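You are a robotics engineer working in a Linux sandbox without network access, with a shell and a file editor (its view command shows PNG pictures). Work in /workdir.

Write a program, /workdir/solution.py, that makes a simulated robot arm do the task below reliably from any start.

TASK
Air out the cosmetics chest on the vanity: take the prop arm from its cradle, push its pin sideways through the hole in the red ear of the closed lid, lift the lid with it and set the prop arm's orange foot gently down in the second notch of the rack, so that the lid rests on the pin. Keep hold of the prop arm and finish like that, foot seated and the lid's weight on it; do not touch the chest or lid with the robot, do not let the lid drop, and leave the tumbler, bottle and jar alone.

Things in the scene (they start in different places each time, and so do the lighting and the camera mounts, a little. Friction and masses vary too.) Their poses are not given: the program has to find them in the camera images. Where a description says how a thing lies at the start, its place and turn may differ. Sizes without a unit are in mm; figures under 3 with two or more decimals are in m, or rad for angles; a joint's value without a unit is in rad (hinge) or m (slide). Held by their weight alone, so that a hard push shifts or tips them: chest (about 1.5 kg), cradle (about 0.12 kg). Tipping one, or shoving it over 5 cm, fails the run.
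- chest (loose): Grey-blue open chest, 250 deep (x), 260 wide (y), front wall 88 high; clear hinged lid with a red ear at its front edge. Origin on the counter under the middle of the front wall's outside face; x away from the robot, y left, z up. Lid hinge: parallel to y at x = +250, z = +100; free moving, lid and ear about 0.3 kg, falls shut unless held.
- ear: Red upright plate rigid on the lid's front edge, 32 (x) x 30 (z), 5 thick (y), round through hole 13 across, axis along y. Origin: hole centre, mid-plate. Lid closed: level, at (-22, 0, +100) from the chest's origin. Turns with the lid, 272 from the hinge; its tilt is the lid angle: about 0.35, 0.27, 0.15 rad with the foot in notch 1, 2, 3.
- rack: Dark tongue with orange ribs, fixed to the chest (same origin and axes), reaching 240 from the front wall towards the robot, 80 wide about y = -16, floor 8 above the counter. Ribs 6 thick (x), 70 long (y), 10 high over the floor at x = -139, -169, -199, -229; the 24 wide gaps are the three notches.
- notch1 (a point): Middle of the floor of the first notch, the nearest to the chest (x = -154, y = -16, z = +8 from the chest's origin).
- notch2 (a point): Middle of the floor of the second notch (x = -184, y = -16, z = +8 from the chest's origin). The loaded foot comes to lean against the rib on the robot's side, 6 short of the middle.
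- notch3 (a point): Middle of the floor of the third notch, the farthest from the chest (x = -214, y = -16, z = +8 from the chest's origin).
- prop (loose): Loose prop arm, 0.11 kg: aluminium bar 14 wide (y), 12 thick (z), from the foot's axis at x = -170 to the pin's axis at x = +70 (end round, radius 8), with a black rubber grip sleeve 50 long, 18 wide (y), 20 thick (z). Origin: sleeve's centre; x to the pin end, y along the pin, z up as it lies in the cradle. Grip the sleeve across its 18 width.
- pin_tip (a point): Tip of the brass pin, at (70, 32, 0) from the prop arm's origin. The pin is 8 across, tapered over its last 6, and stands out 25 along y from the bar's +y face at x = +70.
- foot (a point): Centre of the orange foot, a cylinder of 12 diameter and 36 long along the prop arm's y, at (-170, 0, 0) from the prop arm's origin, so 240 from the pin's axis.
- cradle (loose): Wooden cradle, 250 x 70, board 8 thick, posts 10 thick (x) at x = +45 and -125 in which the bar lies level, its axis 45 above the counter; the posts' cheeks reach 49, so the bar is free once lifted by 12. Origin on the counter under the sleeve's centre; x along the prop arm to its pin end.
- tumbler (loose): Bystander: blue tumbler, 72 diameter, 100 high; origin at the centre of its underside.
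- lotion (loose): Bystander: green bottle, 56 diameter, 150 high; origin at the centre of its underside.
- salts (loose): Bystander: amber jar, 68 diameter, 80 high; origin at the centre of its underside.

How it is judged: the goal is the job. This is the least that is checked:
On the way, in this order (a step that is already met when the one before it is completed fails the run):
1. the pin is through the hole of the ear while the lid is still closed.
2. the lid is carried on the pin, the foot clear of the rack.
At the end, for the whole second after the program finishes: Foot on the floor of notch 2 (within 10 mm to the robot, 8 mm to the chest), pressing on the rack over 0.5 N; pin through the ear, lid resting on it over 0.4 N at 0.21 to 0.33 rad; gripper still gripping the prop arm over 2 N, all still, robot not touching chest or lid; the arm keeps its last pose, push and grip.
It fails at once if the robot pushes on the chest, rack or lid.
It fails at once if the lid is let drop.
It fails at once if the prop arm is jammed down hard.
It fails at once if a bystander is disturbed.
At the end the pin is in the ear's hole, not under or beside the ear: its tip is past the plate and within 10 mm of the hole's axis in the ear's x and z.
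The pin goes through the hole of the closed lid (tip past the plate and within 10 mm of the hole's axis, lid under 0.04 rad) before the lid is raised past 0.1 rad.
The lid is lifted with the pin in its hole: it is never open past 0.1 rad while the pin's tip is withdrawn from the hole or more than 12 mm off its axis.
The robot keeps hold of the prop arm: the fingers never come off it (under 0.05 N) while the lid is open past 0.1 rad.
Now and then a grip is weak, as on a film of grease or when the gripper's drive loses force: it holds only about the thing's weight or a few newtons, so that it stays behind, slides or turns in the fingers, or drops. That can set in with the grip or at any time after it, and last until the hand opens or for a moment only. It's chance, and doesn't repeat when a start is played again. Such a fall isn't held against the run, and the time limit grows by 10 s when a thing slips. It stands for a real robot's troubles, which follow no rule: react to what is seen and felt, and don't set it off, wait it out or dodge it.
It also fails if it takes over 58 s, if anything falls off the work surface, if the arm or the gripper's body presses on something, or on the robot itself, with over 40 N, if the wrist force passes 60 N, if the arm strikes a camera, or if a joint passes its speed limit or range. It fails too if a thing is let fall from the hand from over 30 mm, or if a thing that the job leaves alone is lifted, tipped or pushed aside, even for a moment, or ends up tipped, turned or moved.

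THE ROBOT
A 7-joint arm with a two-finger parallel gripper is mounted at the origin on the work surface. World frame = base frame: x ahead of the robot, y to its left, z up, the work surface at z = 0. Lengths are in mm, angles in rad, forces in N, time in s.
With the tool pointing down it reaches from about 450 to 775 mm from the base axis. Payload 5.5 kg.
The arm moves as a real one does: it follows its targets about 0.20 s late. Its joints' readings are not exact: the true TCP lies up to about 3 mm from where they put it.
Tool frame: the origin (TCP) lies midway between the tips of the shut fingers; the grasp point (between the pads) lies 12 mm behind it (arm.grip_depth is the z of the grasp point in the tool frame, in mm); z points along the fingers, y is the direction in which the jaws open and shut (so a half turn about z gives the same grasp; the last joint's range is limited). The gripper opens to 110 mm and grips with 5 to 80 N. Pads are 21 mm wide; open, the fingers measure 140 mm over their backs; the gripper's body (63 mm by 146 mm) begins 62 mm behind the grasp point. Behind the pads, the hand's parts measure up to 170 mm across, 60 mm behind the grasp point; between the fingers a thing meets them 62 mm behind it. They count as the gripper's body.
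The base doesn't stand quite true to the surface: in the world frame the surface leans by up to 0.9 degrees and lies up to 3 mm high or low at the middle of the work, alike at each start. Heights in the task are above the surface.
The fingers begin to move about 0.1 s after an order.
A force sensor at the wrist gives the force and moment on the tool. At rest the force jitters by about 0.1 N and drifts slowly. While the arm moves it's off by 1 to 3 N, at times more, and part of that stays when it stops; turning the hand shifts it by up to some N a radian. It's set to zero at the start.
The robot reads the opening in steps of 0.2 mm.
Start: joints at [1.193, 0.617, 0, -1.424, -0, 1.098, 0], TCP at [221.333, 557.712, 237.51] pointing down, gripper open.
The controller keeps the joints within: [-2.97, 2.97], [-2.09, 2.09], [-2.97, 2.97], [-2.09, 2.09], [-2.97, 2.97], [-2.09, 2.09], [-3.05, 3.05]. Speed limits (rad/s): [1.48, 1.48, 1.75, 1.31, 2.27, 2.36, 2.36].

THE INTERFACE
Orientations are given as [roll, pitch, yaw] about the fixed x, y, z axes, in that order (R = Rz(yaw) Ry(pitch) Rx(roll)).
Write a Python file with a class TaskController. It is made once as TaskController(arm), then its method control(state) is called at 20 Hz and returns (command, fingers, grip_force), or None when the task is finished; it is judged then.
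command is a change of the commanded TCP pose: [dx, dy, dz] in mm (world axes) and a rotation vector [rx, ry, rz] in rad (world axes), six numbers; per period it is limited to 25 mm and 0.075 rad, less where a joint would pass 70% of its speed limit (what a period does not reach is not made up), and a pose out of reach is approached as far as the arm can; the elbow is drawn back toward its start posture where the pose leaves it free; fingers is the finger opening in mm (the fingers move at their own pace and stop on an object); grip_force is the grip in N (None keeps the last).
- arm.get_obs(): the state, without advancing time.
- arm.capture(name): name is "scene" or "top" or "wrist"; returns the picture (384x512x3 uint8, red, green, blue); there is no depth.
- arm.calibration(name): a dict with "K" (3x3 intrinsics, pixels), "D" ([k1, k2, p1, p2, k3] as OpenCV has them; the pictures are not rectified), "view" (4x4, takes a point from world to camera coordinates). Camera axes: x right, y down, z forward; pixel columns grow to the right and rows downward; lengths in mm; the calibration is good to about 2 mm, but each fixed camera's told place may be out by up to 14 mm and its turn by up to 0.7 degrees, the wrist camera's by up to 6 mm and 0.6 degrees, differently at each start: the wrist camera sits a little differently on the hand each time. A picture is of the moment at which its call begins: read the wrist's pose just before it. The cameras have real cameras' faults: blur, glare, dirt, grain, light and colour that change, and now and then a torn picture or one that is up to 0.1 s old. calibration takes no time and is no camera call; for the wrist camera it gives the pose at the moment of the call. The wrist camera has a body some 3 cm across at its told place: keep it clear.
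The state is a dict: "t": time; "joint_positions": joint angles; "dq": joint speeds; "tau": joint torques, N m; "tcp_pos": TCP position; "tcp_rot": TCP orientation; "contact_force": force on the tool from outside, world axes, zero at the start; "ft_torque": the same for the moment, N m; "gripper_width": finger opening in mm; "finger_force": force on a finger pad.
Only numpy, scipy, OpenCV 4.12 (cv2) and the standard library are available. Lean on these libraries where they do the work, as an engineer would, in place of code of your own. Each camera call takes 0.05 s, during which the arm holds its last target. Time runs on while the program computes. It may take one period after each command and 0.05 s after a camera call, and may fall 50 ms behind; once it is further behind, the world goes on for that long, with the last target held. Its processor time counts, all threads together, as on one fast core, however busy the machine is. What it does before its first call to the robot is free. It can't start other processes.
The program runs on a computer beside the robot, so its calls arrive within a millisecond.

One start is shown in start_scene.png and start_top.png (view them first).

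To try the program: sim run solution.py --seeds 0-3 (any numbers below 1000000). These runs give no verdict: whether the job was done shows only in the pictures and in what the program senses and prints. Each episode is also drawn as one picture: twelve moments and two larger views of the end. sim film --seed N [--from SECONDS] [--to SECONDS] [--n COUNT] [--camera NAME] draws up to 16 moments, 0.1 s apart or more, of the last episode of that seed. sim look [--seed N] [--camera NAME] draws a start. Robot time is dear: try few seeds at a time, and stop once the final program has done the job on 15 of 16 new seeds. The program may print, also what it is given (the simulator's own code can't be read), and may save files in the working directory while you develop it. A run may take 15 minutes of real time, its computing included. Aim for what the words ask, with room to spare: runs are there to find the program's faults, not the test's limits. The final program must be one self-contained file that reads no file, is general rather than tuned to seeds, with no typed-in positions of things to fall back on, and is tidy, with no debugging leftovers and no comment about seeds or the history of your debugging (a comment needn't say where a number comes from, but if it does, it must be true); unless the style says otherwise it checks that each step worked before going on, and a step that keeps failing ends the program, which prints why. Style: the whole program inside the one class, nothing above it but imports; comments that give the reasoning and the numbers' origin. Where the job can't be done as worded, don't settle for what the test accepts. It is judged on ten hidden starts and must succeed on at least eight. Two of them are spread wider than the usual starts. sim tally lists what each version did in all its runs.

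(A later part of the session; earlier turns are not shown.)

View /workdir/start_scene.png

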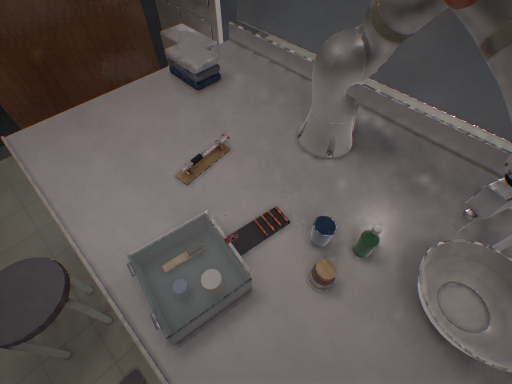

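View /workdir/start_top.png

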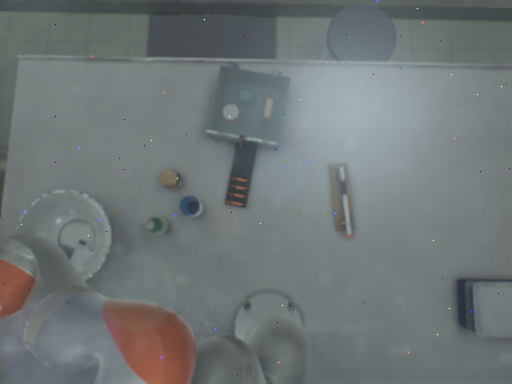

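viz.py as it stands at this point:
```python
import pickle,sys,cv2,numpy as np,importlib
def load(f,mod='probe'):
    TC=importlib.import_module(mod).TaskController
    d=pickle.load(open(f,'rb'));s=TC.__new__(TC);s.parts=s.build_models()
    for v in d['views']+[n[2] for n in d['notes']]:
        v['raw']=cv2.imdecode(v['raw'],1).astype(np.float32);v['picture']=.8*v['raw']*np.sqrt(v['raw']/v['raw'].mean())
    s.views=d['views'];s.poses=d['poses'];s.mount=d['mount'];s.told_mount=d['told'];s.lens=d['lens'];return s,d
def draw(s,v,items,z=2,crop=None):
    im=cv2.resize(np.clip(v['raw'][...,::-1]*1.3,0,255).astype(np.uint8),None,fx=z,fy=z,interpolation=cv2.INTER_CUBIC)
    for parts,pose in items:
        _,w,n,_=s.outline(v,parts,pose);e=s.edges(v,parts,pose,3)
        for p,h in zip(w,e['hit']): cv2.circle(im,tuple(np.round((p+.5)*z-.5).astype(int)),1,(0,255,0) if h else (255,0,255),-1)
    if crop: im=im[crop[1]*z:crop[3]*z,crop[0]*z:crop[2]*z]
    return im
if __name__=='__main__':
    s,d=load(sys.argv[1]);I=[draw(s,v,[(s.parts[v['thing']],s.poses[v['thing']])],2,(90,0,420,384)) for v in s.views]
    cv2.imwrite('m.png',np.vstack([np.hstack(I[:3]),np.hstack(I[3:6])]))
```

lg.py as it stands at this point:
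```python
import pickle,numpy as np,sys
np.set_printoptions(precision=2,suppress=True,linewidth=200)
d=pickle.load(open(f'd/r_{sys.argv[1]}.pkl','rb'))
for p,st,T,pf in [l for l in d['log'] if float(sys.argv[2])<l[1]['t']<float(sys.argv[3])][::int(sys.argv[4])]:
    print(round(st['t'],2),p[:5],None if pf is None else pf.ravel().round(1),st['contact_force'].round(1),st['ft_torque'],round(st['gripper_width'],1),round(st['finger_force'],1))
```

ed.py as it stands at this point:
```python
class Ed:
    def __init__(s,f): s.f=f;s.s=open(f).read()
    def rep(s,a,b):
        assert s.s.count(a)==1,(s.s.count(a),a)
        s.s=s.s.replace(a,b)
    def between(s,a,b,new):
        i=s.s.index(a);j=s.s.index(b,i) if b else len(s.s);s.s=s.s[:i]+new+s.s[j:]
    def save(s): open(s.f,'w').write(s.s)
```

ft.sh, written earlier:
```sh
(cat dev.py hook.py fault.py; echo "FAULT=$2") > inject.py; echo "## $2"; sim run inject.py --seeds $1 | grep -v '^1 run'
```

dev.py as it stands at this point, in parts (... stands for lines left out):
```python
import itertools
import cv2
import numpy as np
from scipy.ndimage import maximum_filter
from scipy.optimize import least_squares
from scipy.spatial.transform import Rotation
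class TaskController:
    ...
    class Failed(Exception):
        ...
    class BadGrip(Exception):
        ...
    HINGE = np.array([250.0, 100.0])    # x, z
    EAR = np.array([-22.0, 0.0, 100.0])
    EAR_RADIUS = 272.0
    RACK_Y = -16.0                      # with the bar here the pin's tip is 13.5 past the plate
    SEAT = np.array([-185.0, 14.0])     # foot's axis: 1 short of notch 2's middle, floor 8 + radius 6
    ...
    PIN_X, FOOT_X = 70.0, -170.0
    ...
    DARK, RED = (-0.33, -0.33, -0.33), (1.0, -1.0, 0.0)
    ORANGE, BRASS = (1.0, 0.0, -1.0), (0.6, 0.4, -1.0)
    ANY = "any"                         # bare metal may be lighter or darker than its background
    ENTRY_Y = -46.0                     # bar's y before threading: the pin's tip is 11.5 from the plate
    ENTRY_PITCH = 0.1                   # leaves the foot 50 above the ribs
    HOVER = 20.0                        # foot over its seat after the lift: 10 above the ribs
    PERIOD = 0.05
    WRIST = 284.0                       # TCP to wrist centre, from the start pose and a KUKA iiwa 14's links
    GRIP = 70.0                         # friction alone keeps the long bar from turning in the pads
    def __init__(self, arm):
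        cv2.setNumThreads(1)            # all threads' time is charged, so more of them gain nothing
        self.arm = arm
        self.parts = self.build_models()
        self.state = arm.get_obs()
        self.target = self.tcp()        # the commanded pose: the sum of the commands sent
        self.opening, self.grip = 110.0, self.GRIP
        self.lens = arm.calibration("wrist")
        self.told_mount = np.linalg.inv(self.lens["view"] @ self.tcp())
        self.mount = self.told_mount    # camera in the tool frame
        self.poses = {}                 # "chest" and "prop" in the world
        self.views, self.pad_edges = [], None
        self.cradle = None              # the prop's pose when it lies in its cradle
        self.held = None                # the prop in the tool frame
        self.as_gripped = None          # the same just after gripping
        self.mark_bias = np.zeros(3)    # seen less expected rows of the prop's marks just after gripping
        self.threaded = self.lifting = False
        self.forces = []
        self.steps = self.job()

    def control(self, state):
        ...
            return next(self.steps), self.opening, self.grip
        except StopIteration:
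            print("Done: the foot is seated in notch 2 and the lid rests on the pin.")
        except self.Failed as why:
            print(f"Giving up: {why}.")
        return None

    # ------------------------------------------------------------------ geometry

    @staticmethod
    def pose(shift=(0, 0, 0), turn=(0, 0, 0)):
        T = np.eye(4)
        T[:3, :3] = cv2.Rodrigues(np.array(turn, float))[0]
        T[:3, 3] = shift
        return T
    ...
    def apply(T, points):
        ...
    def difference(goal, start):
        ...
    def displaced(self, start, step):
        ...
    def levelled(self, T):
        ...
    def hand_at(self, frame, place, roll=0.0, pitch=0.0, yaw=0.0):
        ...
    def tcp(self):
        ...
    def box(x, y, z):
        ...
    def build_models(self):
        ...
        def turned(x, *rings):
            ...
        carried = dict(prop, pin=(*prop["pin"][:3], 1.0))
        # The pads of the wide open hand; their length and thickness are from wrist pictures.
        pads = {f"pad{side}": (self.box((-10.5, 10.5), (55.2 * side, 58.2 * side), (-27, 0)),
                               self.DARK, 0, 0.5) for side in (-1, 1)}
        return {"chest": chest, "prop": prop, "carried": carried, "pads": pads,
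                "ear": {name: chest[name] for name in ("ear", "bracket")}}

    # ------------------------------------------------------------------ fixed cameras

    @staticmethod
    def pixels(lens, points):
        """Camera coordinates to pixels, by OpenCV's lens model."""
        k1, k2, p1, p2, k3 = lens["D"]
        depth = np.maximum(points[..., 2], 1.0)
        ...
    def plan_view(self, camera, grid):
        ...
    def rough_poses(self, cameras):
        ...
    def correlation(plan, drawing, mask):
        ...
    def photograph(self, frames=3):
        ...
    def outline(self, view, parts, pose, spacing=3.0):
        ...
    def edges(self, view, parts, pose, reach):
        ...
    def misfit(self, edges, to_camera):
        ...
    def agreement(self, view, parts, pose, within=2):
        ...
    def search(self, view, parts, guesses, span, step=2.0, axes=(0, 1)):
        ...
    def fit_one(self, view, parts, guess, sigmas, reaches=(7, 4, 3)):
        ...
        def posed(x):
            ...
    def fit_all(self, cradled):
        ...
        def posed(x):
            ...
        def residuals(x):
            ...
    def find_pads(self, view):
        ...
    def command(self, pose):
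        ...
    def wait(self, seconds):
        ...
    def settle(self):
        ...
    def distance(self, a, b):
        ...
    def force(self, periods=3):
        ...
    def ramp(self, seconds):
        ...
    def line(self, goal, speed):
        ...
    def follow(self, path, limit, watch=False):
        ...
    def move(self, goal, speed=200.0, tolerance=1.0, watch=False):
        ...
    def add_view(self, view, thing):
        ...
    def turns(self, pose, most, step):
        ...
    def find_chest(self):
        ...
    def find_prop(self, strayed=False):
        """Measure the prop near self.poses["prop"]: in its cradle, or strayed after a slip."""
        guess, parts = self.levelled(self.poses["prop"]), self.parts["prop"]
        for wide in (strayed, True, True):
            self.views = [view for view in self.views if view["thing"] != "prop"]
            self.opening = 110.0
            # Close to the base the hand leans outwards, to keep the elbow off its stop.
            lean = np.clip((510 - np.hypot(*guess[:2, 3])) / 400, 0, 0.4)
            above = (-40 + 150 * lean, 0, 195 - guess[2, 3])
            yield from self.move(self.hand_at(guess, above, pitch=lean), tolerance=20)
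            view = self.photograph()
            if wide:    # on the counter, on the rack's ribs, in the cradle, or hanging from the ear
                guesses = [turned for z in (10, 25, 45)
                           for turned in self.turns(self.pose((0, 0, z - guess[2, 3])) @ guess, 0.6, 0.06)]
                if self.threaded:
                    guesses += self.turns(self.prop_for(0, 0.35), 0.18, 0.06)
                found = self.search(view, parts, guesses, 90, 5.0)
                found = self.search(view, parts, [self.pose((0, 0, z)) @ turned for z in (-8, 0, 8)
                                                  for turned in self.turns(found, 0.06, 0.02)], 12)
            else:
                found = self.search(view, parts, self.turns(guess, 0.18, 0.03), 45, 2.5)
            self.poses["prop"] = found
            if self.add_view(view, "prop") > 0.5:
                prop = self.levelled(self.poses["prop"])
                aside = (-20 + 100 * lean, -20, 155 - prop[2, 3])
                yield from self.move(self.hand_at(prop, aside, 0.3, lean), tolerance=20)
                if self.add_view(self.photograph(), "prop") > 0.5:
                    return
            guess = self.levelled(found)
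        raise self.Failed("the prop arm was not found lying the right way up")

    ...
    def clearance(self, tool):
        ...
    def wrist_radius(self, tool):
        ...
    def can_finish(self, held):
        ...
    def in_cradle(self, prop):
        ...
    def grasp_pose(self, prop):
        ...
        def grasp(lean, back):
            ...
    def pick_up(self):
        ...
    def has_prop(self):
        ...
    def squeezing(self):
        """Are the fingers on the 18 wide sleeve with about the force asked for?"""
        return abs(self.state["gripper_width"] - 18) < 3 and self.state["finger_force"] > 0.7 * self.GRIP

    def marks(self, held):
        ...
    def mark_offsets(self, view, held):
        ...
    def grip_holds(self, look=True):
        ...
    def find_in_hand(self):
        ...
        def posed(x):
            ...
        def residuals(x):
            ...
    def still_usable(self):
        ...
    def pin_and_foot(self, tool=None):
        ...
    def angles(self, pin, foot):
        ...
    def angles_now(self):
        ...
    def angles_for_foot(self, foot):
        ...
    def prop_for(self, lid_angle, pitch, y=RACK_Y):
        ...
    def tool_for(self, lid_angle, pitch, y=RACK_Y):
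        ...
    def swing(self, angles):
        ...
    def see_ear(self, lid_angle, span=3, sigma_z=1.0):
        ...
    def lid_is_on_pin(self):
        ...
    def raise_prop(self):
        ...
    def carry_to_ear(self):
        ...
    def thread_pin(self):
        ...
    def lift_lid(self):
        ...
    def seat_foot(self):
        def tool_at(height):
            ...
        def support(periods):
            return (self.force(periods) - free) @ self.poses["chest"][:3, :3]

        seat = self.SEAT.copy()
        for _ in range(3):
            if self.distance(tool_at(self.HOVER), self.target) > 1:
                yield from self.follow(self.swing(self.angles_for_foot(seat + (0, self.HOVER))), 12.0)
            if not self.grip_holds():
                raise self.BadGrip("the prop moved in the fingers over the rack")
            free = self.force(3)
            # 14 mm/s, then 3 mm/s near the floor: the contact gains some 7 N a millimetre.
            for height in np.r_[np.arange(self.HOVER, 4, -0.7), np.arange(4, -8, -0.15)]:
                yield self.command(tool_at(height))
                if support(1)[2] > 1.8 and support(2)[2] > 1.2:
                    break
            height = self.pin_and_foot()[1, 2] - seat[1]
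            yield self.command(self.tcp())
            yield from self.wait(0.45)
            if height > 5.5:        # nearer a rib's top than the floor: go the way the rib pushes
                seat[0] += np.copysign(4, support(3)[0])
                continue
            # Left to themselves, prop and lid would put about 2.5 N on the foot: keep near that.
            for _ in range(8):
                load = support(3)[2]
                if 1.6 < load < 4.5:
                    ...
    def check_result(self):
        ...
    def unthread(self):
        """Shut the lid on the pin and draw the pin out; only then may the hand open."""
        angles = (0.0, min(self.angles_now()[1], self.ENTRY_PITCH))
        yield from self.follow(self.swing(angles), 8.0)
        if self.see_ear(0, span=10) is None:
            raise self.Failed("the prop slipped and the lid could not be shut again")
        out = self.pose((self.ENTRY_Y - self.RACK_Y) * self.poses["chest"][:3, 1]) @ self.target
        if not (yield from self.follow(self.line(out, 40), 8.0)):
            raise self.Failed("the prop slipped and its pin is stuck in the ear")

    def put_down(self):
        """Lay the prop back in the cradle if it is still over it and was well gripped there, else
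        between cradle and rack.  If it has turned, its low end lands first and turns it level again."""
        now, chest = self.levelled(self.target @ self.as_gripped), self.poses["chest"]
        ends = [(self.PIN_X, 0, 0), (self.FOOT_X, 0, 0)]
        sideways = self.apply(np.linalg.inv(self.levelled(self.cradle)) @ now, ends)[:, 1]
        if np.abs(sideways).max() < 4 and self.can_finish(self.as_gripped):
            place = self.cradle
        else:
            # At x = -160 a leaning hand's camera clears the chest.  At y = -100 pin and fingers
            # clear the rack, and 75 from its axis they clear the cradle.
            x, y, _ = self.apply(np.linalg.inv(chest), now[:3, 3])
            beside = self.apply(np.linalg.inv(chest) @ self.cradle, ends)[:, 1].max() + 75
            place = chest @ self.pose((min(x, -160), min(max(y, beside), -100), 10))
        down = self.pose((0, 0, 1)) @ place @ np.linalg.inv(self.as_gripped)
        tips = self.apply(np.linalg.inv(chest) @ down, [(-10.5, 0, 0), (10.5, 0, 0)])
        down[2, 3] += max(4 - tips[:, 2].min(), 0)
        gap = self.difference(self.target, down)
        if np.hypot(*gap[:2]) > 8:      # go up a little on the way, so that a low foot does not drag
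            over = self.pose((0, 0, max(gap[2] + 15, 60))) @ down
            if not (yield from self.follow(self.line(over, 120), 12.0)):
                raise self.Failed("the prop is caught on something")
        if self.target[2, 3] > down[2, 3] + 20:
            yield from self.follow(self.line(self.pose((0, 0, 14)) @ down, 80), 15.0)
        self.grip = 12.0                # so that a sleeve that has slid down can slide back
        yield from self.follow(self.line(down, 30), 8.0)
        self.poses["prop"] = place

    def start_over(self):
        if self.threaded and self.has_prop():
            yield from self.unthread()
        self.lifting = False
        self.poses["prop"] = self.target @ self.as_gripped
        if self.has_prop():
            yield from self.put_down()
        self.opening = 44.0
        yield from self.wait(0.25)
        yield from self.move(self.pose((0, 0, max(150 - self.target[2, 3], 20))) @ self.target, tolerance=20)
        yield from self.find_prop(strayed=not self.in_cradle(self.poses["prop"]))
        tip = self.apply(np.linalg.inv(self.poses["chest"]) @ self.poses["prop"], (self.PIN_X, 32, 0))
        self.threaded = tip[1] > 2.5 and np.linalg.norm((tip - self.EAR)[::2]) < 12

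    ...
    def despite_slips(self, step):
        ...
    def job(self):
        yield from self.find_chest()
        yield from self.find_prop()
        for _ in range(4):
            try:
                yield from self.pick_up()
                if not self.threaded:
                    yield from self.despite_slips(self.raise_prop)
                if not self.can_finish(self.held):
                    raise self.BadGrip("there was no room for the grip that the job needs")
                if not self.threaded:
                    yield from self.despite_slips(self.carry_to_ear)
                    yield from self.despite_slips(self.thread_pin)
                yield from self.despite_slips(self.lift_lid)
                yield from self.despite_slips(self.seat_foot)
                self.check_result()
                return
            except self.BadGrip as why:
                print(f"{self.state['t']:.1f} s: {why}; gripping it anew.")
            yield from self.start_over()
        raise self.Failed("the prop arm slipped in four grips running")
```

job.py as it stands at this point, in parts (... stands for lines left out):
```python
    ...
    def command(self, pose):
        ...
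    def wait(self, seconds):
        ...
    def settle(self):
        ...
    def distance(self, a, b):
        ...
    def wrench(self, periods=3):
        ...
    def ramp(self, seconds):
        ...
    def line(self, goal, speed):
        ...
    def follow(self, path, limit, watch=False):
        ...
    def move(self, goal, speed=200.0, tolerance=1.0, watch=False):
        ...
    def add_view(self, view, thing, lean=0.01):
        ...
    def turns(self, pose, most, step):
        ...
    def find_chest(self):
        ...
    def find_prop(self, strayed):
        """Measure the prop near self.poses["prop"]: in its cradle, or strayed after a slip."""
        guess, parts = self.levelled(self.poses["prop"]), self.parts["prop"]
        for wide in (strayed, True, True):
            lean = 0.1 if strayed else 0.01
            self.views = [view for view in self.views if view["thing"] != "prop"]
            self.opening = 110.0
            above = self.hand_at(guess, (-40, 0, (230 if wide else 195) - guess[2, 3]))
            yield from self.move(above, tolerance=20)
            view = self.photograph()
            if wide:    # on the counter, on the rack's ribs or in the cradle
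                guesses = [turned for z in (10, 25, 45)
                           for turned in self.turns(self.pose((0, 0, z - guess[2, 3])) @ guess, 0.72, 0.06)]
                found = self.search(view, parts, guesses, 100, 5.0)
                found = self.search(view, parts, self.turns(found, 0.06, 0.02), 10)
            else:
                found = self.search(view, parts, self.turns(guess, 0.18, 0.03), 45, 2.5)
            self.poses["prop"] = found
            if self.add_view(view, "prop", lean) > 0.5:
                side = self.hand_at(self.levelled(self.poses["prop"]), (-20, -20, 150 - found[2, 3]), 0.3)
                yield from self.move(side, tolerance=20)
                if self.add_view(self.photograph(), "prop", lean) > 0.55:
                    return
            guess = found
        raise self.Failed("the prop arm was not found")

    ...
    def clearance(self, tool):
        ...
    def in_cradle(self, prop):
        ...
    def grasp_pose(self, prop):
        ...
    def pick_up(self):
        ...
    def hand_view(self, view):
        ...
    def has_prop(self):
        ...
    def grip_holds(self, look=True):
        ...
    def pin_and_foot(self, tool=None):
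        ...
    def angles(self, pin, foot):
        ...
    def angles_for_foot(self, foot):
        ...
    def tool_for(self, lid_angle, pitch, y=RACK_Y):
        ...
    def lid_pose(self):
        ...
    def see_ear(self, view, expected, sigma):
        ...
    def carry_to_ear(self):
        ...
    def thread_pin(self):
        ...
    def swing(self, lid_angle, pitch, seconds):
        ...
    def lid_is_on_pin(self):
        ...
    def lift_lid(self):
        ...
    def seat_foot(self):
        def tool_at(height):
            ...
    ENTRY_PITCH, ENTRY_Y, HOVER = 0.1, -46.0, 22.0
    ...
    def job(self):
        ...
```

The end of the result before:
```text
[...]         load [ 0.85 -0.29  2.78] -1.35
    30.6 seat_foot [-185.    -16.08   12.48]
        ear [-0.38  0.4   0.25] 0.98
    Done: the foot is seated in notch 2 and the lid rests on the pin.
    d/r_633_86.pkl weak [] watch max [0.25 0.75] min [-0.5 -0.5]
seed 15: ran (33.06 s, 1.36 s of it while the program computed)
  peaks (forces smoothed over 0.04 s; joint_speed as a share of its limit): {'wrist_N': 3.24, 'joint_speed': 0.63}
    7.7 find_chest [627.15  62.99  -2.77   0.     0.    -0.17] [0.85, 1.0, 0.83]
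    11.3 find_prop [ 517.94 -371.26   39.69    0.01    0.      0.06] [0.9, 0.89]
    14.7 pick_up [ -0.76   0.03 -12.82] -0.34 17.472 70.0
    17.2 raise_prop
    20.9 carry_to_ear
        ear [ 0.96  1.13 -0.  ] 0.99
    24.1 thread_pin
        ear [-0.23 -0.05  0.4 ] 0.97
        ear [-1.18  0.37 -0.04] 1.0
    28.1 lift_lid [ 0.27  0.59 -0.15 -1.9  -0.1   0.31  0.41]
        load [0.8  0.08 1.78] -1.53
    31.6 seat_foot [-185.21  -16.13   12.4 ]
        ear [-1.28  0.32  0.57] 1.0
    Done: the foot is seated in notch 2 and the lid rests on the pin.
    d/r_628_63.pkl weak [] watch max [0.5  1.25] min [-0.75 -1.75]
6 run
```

```bash
cd /workdir; python3 - <<'E'
from viz import *
np.set_printoptions(precision=2,suppress=True,linewidth=220)
s,d=load('d/r_689_-36.pkl')
for p,st,T,pf in d['log']:
    if np.linalg.norm(st['contact_force'])>4.5: print(round(st['t'],2),p,st['tcp_pos'],st['contact_force'],st['gripper_width'],st['finger_force'])
s,d=load('d/r_683_-3.pkl');v=s.views[-1]
cv2.imwrite('m.png',draw(s,v,[(s.parts['prop'],s.poses['prop'])],2))
E
python3 lg.py 636_136 14.3 17.5 4; sim film --seed 2 --from 33 --to 40 --n 8 --camera wrist;sim film --seed 3 --from 19 --to 33 --n 12 --camera wrist
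```

View /workdir/m.png

```text
38.38 put_down [ 523.36 -141.64    3.89] [ 0.54  1.09 13.91] 17.784000000000002 12.005065530538559
38.43 put_down [ 523.55 -141.62    3.35] [-4.06  1.74 24.86] 17.784000000000002 12.012153267860413
38.48 put_down [ 523.59 -141.62    3.16] [-4.24  1.66 24.29] 17.784000000000002 12.01255515217781
38.53 put_down [ 523.57 -141.62    3.32] [1.26 0.33 4.59] 17.784000000000002 12.00164258480072
14.35 raise [  72.2 -501.    44.2 -165.3 -466.7   44.1] [-0.2  0.4  0.3] [-0.17 -0.45 -0.01] 17.5 70.0
14.7 raise [  72.2 -500.9   45.9 -165.4 -466.7   45.8] [-0.3  1.  -1.5] [-0.19 -0.6  -0.  ] 17.5 70.0
14.95 raise [  72.4 -501.    62.3 -165.2 -466.7   62.1] [ 0.5  0.5 -0.6] [-0.18 -0.59  0.  ] 17.5 70.0
15.15 raise [  72.4 -500.9   72.5 -165.1 -466.6   72.3] [-0.1  0.4 -0. ] [-0.19 -0.56 -0.01] 17.5 70.0
15.35 raise [  72.4 -500.9   74.7 -165.2 -466.6   74.6] [-0.1  0.5 -0.9] [-0.19 -0.57 -0.01] 17.5 70.0
15.55 raise [  72.3 -500.9   75.  -165.2 -466.6   74.9] [ 0.1  0.5 -0.9] [-0.19 -0.58 -0.01] 17.5 70.0
15.75 raise [  66.7 -500.9   75.  -170.8 -466.6   74.9] [ 0.5 -0.1 -0.6] [-0.19 -0.62 -0.  ] 17.5 70.0
16.0 raise [  56.  -500.9   75.  -181.5 -466.6   74.9] [ 1.3  0.3 -1.2] [-0.19 -0.62 -0.01] 17.5 70.0
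16.25 raise [  33.9 -501.    75.1 -203.6 -466.7   75. ] [ 0.8 -0.1 -1.2] [-0.18 -0.59 -0.01] 17.5 70.0
16.45 raise [   8.9 -501.    75.1 -228.6 -466.7   74.9] [-0.2  1.1 -1. ] [-0.2  -0.58 -0.02] 17.5 70.0
16.7 raise [  -8.6 -501.    75.1 -246.1 -466.7   74.9] [-0.4  0.6 -0.4] [-0.18 -0.58 -0.  ] 17.5 70.0
16.95 raise [ -26.6 -501.    75.1 -264.1 -466.7   75. ] [-0.4  0.6 -1.1] [-0.19 -0.56 -0.  ] 17.5 70.0
17.15 raise [ -32.6 -500.9   75.1 -270.1 -466.6   75. ] [-0.2  0.2 -0.9] [-0.18 -0.55  0.  ] 17.5 70.0
17.35 raise [ -33.8 -500.9   75.1 -271.4 -466.6   75. ] [-0.2  0.3 -1. ] [-0.18 -0.57  0.  ] 17.5 70.0
picture: /workdir/pics/part_0_2.png
picture: /workdir/pics/part_1_3.png
```

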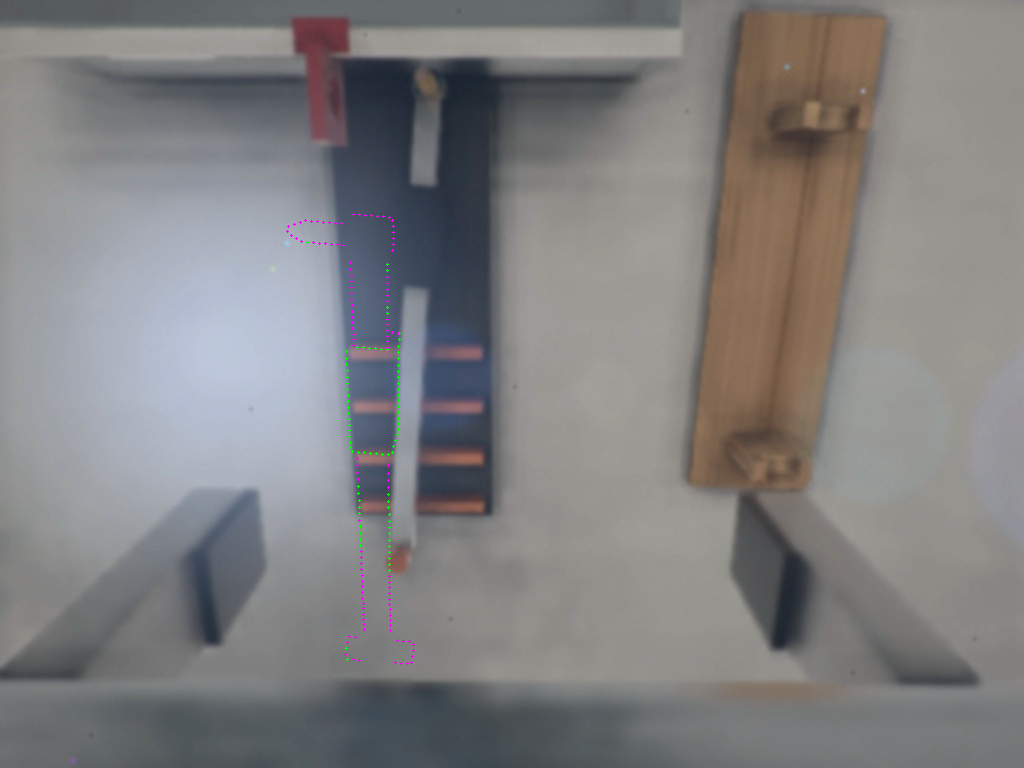

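```bash
cd /workdir; python3 - <<'E'
from ed import Ed
e=Ed('dev.py')
e.rep("# on the counter, on the rack's ribs, in the cradle, or hanging from the ear","# on the counter, on the rack's ribs or in the cradle")
e.rep('''                if self.threaded:
                    guesses += self.turns(self.prop_for(0, 0.35), 0.18, 0.06)
''','')
e.between('        tip = self.apply(','\n    # ---------','')
e.between("                if not self.threaded:\n                    yield from self.despite_slips(self.raise_prop)","                self.check_result()",'''                yield from self.despite_slips(self.raise_prop)
                if not self.can_finish(self.held):
                    raise self.BadGrip("there was no room for the grip that the job needs")
                for step in (self.carry_to_ear, self.thread_pin, self.lift_lid, self.seat_foot):
                    yield from self.despite_slips(step)
''')
e.rep("        self.lifting = False\n        if self.has","        self.threaded = self.lifting = False\n        if self.has")
e.rep("> 0.7 * self.GRIP","> 0.88 * self.GRIP")
e.rep("down = self.pose((0, 0, 1)) @ place @ np.linalg.inv(self.as_gripped)","down = place @ np.linalg.inv(self.as_gripped)")
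e.rep("            place = self.cradle\n","            place = self.pose((0, 0, 2)) @ self.cradle\n")
e.rep("-100), 10))","-100), 15))")
e.rep("they clear the cradle.\n","they clear the cradle.  The sleeve stays 5 above\n            # the counter, as it may have slid down in the pads.\n")
e.rep("self.grip = 12.0                # so that a sleeve that has slid down can slide back","self.grip = 6.0                 # so that the prop yields rather than being pressed down")
e.rep("self.line(down, 30), 8.0","self.line(down, 22), 4.0")
e.rep("@ down, 80), 15.0)","@ down, 70), 10.0)")
e.rep("self.pose((0, 0, 14)) @ down","self.pose((0, 0, 10)) @ down")
e.rep("down[2, 3] + 20","down[2, 3] + 15")
e.rep("1.6 < load < 4.5","1.8 < load < 4.5")
e.rep('''        angles = (0.0, min(self.angles_now()[1], self.ENTRY_PITCH))
''','''        x, _, z = self.pin_and_foot()[1]
        if z < self.SEAT[1] + self.HOVER - 3:       # first lift the foot from between the ribs
            over = self.angles_for_foot(np.array([x, self.SEAT[1] + self.HOVER]))
            yield from self.follow(self.swing(over), 10.0)
        angles = (0.0, min(self.angles_now()[1], self.ENTRY_PITCH))
''')
e.rep("if z < self.SEAT[1] + self.HOVER - 3:       #","if x > -240 and z < self.SEAT[1] + self.HOVER - 3:     #")
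e.save()
E
cat > f2.py <<'E'

_H=TaskController
class TaskController(_H):
    n=0
    def check_result(s):
        s.n+=1
        if s.n==1: raise s.BadGrip('injected')
        super().check_result()
    def thread_pin(s):
        if s.n==0: s.poses['chest']=s.pose((0,0,3.8))@s.poses['chest']
        yield from super().thread_pin()
        if s.n==0: s.poses['chest']=s.poses['chest']@s.pose((-1.5,0,-3.8))
E
cat dev.py hook.py f2.py > inject.py; sim run inject.py --seeds 10;  bash ft.sh 12 "('lift_lid',2.2,.7,17.995)"; bash ft.sh 10 "('carry_to_ear',1.5,.6,17.995)"
```

```text
seed 10: stopped at 58.00 s: out of time (58.0 s, 1.57 s of it while the program computed)
  peaks (forces smoothed over 0.04 s; joint_speed as a share of its limit): {'wrist_N': 3.42, 'joint_speed': 0.66}
  printed:
    8.2 find_chest [700.25 -47.52  -3.34   0.    -0.    -0.13] [1.0, 1.0, 0.96]
    11.5 find_prop [ 518.57 -354.41   39.      0.     -0.      0.28] [0.94, 0.8]
    14.8 pick_up [  0.22  -0.09 -12.69] -0.34 17.472 70.0
    15.9 raise_prop
    18.8 carry_to_ear
        ear [ 1.89 -0.97 -0.  ] 0.98
        ear [-0.02  0.22  0.  ] 0.95
    24.9 thread_pin
        ear [-0.13  1.52  0.32] 1.0
        ear [-0.83  2.12 -0.  ] 0.98
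    28.9 lift_lid [-0.07  0.69 -0.02 -1.69 -0.01  0.39  0.05]
        load [ 0.64 -0.36  2.85] -0.63
    32.6 seat_foot [-185.1   -16.07   13.18]
    32.6 s: injected; it has to be gripped anew.
        ear [-0.36  1.45  0.45] 1.0
    37.8 unthread
    41.5 put_down
    45.8 find_prop [ 529.16 -127.13    7.02    0.     -0.03   -0.13] [0.99, 0.82]
    49.1 pick_up [-2.66 -0.43 -4.72] -0.34 17.316 70.0
    50.7 raise_prop
    52.0 carry_to_ear
        ear [-0.17  1.02 -0.  ] 1.0
    55.1 thread_pin
        ear [ 0.27 -0.76  0.27] 0.95
seed 10 drawn, picture: /workdir/pics/film_48_10.png
1 run
## ('lift_lid',2.2,.7,17.995)
seed 12: ran (57.98 s, 1.68 s of it while the program computed)
  peaks (forces smoothed over 0.04 s; joint_speed as a share of its limit): {'wrist_N': 11.58, 'joint_speed': 0.65}
  printed:
    7.7 find_chest [698.57  91.75  -2.42   0.     0.    -0.11] [1.0, 1.0, 0.99]
    10.9 find_prop [ 582.19 -247.46   40.79    0.      0.      0.01] [0.98, 0.9]
    14.3 pick_up [  0.23   0.13 -12.56] -0.34 17.472 70.0
    16.2 raise_prop
    19.3 s: the prop slipped in the fingers; it is still usable, going on.
    20.0 carry_to_ear
        ear [-0.23  1.8   0.  ] 0.99
        ear [0.02 0.16 0.  ] 0.94
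    25.9 thread_pin
        ear [-1.62  0.41  0.19] 0.92
        held 0.91 inf
    29.1 s: the prop slipped in the fingers; it has to be gripped anew.
        ear [-2.09  3.86 -0.13] 0.83
    31.4 unthread
    36.1 put_down
    39.6 find_prop [516.91  13.34   8.     0.    -0.03  -0.12] [1.0, 0.82]
    42.9 pick_up [-2.59 -0.46 -4.72] -0.34 17.316 70.0
    44.5 raise_prop
    45.8 carry_to_ear
        ear [ 0.37  1.56 -0.  ] 1.0
    49.0 thread_pin
        ear [ 0.12 -0.87  0.25] 0.95
        ear [-0.97 -0.33 -0.38] 0.96
    53.0 lift_lid [ 0.26  0.68 -0.11 -1.68 -0.09  0.42  0.37]
        load [ 0.21 -0.02  2.76] -0.19
    56.5 seat_foot [-185.18  -16.06   13.59]
        ear [-1.1  -0.27 -0.13] 1.0
    Done: the foot is seated in notch 2 and the lid rests on the pin.
    d/r_700_93.pkl weak [(18.9, 18.6), (28.2, 5.0), (28.2, 5.0), (28.3, 3.2)] watch max [1.25 8.  ] min [-0.5 -1. ]
seed 12 drawn, picture: /workdir/pics/film_49_12.png
## ('carry_to_ear',1.5,.6,17.995)
seed 10: ran (56.4 s, 2.6 s of it while the program computed)
  peaks (forces smoothed over 0.04 s; joint_speed as a share of its limit): {'wrist_N': 16.13, 'joint_speed': 0.64}
  printed:
    8.3 find_chest [700.34 -47.46  -3.35   0.    -0.    -0.13] [1.0, 1.0, 0.92]
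    11.6 find_prop [ 518.57 -354.35   39.05    0.     -0.      0.28] [0.94, 0.8]
    14.9 pick_up [  0.32  -0.06 -12.62] -0.34 17.472 70.0
    16.0 raise_prop
        held 0.28 inf
    18.2 s: the prop slipped in the fingers; it has to be gripped anew.
    21.3 put_down
    25.4 find_prop [ 574.69 -191.04    6.92    0.     -0.03    0.24] [0.98, 0.77]
    28.8 pick_up [-0.87 -0.49 -5.97] -0.15 17.316 70.0
        held -0.0 0.11
    29.2 s: the prop slipped in the fingers; it has to be gripped anew.
    32.2 put_down
    35.7 find_prop [ 522.8  -188.65    6.3     0.     -0.03   -0.17] [0.98, 0.73]
    39.0 pick_up [-2.38 -0.08 -4.69] -0.34 17.316 70.0
    40.6 raise_prop
    42.2 carry_to_ear
        ear [ 0.03  1.1  -0.  ] 1.0
    45.4 thread_pin
        ear [-0.12 -0.68  0.31] 0.98
        held 0.08 1.19
    47.3 s: the prop slipped in the fingers; it is still usable, going on.
        ear [-0.15 -0.55  0.07] 1.0
        ear [-0.87  0.13 -0.22] 1.0
    51.6 lift_lid [-0.06  0.65 -0.03 -1.77 -0.02  0.26  0.06]
        load [-2.08  0.3   1.94] 5.03
    55.0 seat_foot [-185.85  -16.46   18.4 ]
        ear [-1.18  0.17 -0.3 ] 0.93
    Done: the foot is seated in notch 2 and the lid rests on the pin.
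    d/r_701_-46.pkl weak [(17.6, 5.0), (17.7, 5.0), (17.7, 3.2), (17.8, 0.3)] watch max [0.25 1.25] min [-5.   -4.75]
seed 10 drawn, picture: /workdir/pics/film_50_10.png
```

```bash
cd /workdir; python3 lg.py 701_-46 45.3 47.5 3;python3 lg.py 701_-46 52 55 2; cat > t5.py <<'E'
from viz import *
np.set_printoptions(precision=2,suppress=True,linewidth=220)
O=[]
for f,t0,t1 in (('701_-46',42,60),('700_93',15,27)):
    s,d=load(f'd/r_{f}.pkl');N=[n for n in d['notes'] if n[0]=='watch' and t0<n[1]<t1]
    print([(round(n[1],1),*map(float,n[5])) for n in N])
    O.append(np.hstack([draw(s,n[2],[(s.parts['prop'],n[3])],2,(120,40,310,345)) for n in [N[i] for i in np.linspace(0,len(N)-1,5).astype(int)]]))
cv2.imwrite('m.png',np.vstack(O))
E
python3 t5.py
```

View /workdir/m.png

```text
45.33 threa [ -22.   -16.2   99.9 -260.8  -16.3   76. ] [ 0.5  0.3 -1. ] [-0.06 -0.44  0.01] 17.3 70.0
45.52 lift_ [ -22.   -16.1  100.  -260.8  -16.2   76. ] [ 0.6  0.4 -0.9] [-0.05 -0.43 -0.02] 17.3 70.0
45.67 lift_ [ -22.   -16.1  101.6 -260.5  -16.2   75.1] [ 0.6  0.6 -0.8] [-0.06 -0.43  0.01] 17.3 70.0
45.88 lift_ [ -21.9  -16.1  108.1 -259.2  -16.2   72.1] [ 0.5  0.3 -3. ] [-0.07 -0.36 -0.  ] 17.3 70.0
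46.02 lift_ [ -21.7  -16.1  112.9 -257.8  -16.2   70. ] [ 0.4  0.5 -2.5] [-0.06 -0.29 -0.  ] 17.3 70.0
46.23 lift_ [ -21.6  -16.1  115.7 -257.   -16.2   68.8] [ 0.6  0.3 -2.9] [-0.05 -0.25 -0.02] 17.3 70.0
46.38 lift_ [ -21.7  -16.1  116.1 -256.9  -16.2   68.6] [ 0.8  0.3 -2.8] [-0.05 -0.25 -0.01] 17.3 70.0
46.67 lift_ [ -21.6  -16.1  116.2 -256.9  -16.2   68.5] [ 0.3  0.5 -2.9] [-0.   -0.16  0.01] 17.2 70.0
46.83 lift_ [ -21.5  -16.1  119.  -255.8  -16.2   67. ] [ 0.3  0.4 -3.1] [ 0.02 -0.09  0.02] 17.2 70.0
47.12 lift_ [ -21.5  -16.1  119.4 -255.7  -16.3   66.8] [ 0.2  0.8 -2.8] [ 0.04 -0.08  0.02] 17.2 70.0
47.27 lift_ [ -21.6  -16.2  119.  -255.9  -16.4   66.9] [ 0.2  0.7 -2.9] [-0.02 -0.13  0.02] 17.2 70.0
52.05 seat_ [  -5.8  -16.1  192.6 -185.3  -16.2   33.2] [ 0.6  0.4 -2.5] [0.11 1.02 0.  ] 17.2 70.0
52.15 seat_ [  -6.1  -16.1  191.8 -185.3  -16.2   32.1] [ 0.7  0.4 -2.3] [0.1  1.03 0.  ] 17.2 70.0
52.25 seat_ [  -6.5  -16.1  190.9 -185.3  -16.2   30.9] [ 0.8  0.5 -2.5] [0.12 1.03 0.01] 17.2 70.0
52.35 seat_ [  -6.8  -16.1  189.9 -185.3  -16.2   29.5] [ 0.5  0.5 -2.5] [0.13 1.03 0.02] 17.2 70.0
52.45 seat_ [  -7.1  -16.1  188.9 -185.3  -16.2   28.1] [ 0.5  0.4 -2.6] [0.13 1.05 0.04] 17.2 70.0
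52.55 seat_ [  -7.5  -16.1  187.9 -185.3  -16.2   26.7] [ 0.5  0.7 -2.9] [0.13 1.05 0.03] 17.2 70.0
52.65 seat_ [  -7.8  -16.1  186.9 -185.3  -16.2   25.3] [ 0.6  0.9 -2.6] [0.14 1.04 0.03] 17.2 70.0
52.75 seat_ [  -8.2  -16.1  185.9 -185.3  -16.2   23.9] [ 0.3  1.  -2.6] [0.14 1.04 0.04] 17.2 70.0
52.85 seat_ [  -8.5  -16.1  184.9 -185.3  -16.2   22.5] [ 0.3  0.8 -2.5] [0.14 1.07 0.05] 17.2 70.0
52.95 seat_ [  -8.9  -16.1  183.8 -185.4  -16.2   21.1] [-0.6  0.5 -1.6] [0.14 1.27 0.02] 17.2 70.0
53.05 seat_ [  -9.3  -16.1  182.8 -185.4  -16.2   19.7] [-1.1  0.4 -1.3] [0.15 1.37 0.01] 17.2 70.0
53.15 seat_ [  -9.6  -16.1  181.7 -185.4  -16.2   18.3] [-2.   0.6 -0.2] [0.17 1.54 0.01] 17.2 70.0
53.25 seat_ [  -9.9  -16.2  181.3 -185.7  -16.3   18. ] [-1.2  0.7 -1.9] [0.2  1.58 0.02] 17.2 70.0
53.35 seat_ [  -9.8  -16.2  181.6 -185.8  -16.4   18.5] [-0.9  0.5 -1.9] [ 0.17  1.47 -0.01] 17.2 70.0
53.45 seat_ [  -9.7  -16.2  181.8 -185.8  -16.4   18.7] [-0.7  0.7 -1.9] [0.18 1.41 0.  ] 17.2 70.0
53.55 seat_ [  -9.7  -16.2  181.9 -185.8  -16.5   18.8] [-0.6  0.7 -1.9] [0.17 1.38 0.01] 17.2 70.0
53.65 seat_ [  -9.7  -16.2  181.9 -185.8  -16.5   18.9] [-0.6  0.8 -2. ] [0.16 1.36 0.  ] 17.2 70.0
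53.75 seat_ [  -9.7  -16.2  181.9 -185.8  -16.5   18.8] [-0.9  0.9 -1.4] [0.19 1.36 0.02] 17.2 70.0
53.85 seat_ [  -9.7  -16.2  181.8 -185.8  -16.5   18.7] [-1.2  0.9 -1.1] [0.18 1.38 0.02] 17.2 70.0
53.95 seat_ [  -9.7  -16.2  181.7 -185.8  -16.4   18.7] [-1.3  0.8 -1. ] [0.2  1.37 0.02] 17.2 70.0
54.05 seat_ [  -9.7  -16.2  181.7 -185.8  -16.4   18.7] [-1.2  1.  -1. ] [0.21 1.4  0.03] 17.2 70.0
54.15 seat_ [  -9.7  -16.2  181.7 -185.8  -16.4   18.7] [-1.1  1.  -0.9] [0.21 1.39 0.03] 17.2 70.0
54.25 seat_ [  -9.7  -16.2  181.6 -185.8  -16.4   18.6] [-1.2  1.  -0.9] [0.21 1.4  0.04] 17.2 70.0
54.35 seat_ [  -9.7  -16.2  181.6 -185.8  -16.4   18.5] [-1.3  1.1 -1. ] [0.21 1.42 0.05] 17.2 70.0
54.45 seat_ [  -9.7  -16.2  181.6 -185.8  -16.4   18.5] [-1.3  1.  -0.9] [0.21 1.42 0.05] 17.2 70.0
54.55 seat_ [  -9.7  -16.2  181.6 -185.8  -16.4   18.5] [-1.3  1.1 -0.9] [0.22 1.41 0.04] 17.2 70.0
54.65 seat_ [  -9.7  -16.2  181.5 -185.8  -16.4   18.5] [-1.5  0.9 -0.8] [0.2  1.42 0.04] 17.2 70.0
54.75 seat_ [  -9.7  -16.2  181.5 -185.8  -16.5   18.4] [-1.5  0.9 -0.8] [0.2  1.44 0.04] 17.2 70.0
54.85 seat_ [  -9.7  -16.2  181.4 -185.8  -16.5   18.4] [-1.6  1.  -0.9] [0.2  1.44 0.04] 17.2 70.0
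54.95 seat_ [  -9.7  -16.2  181.4 -185.9  -16.5   18.4] [-1.6  0.9 -0.7] [0.2  1.45 0.03] 17.2 70.0
[(42.2, 0.25, 0.75), (42.7, 0.25, 0.75), (45.4, 0.25, 0.75), (45.7, 0.0, 0.0), (46.1, 0.0, -0.25), (46.8, -5.0, -4.75), (46.8, -5.0, -4.75), (46.8, -5.0, -4.75), (47.3, -5.0, -4.75), (47.3, -5.0, -4.75), (47.3, -5.0, -4.75), (47.3, -1.25, 1.0), (47.3, -1.25, 1.0), (48.1, -1.0, 0.75), (49.0, -1.0, 0.75), (49.4, -0.75, 0.5), (49.7, -0.75, 0.5), (50.0, -1.0, 1.25), (50.4, -1.0, 0.5), (50.8, -1.25, 1.0), (51.1, -1.5, 1.0), (51.6, -1.5, 1.0)]
[(15.7, -0.5, 0.25), (16.2, 0.25, 0.25), (16.6, 0.25, 0.25), (16.9, 0.0, 0.25), (17.3, 0.0, 0.5), (17.6, 0.25, 0.5), (18.0, 0.5, 0.75), (18.4, 0.5, 0.25), (18.7, 0.5, 0.25), (19.3, 1.0, nan), (19.6, 1.0, nan), (20.0, 1.0, nan), (20.5, 1.0, nan), (22.8, 1.25, nan), (23.3, 1.0, nan), (25.9, 1.25, nan), (26.2, 1.0, nan), (26.6, 1.0, nan)]
```

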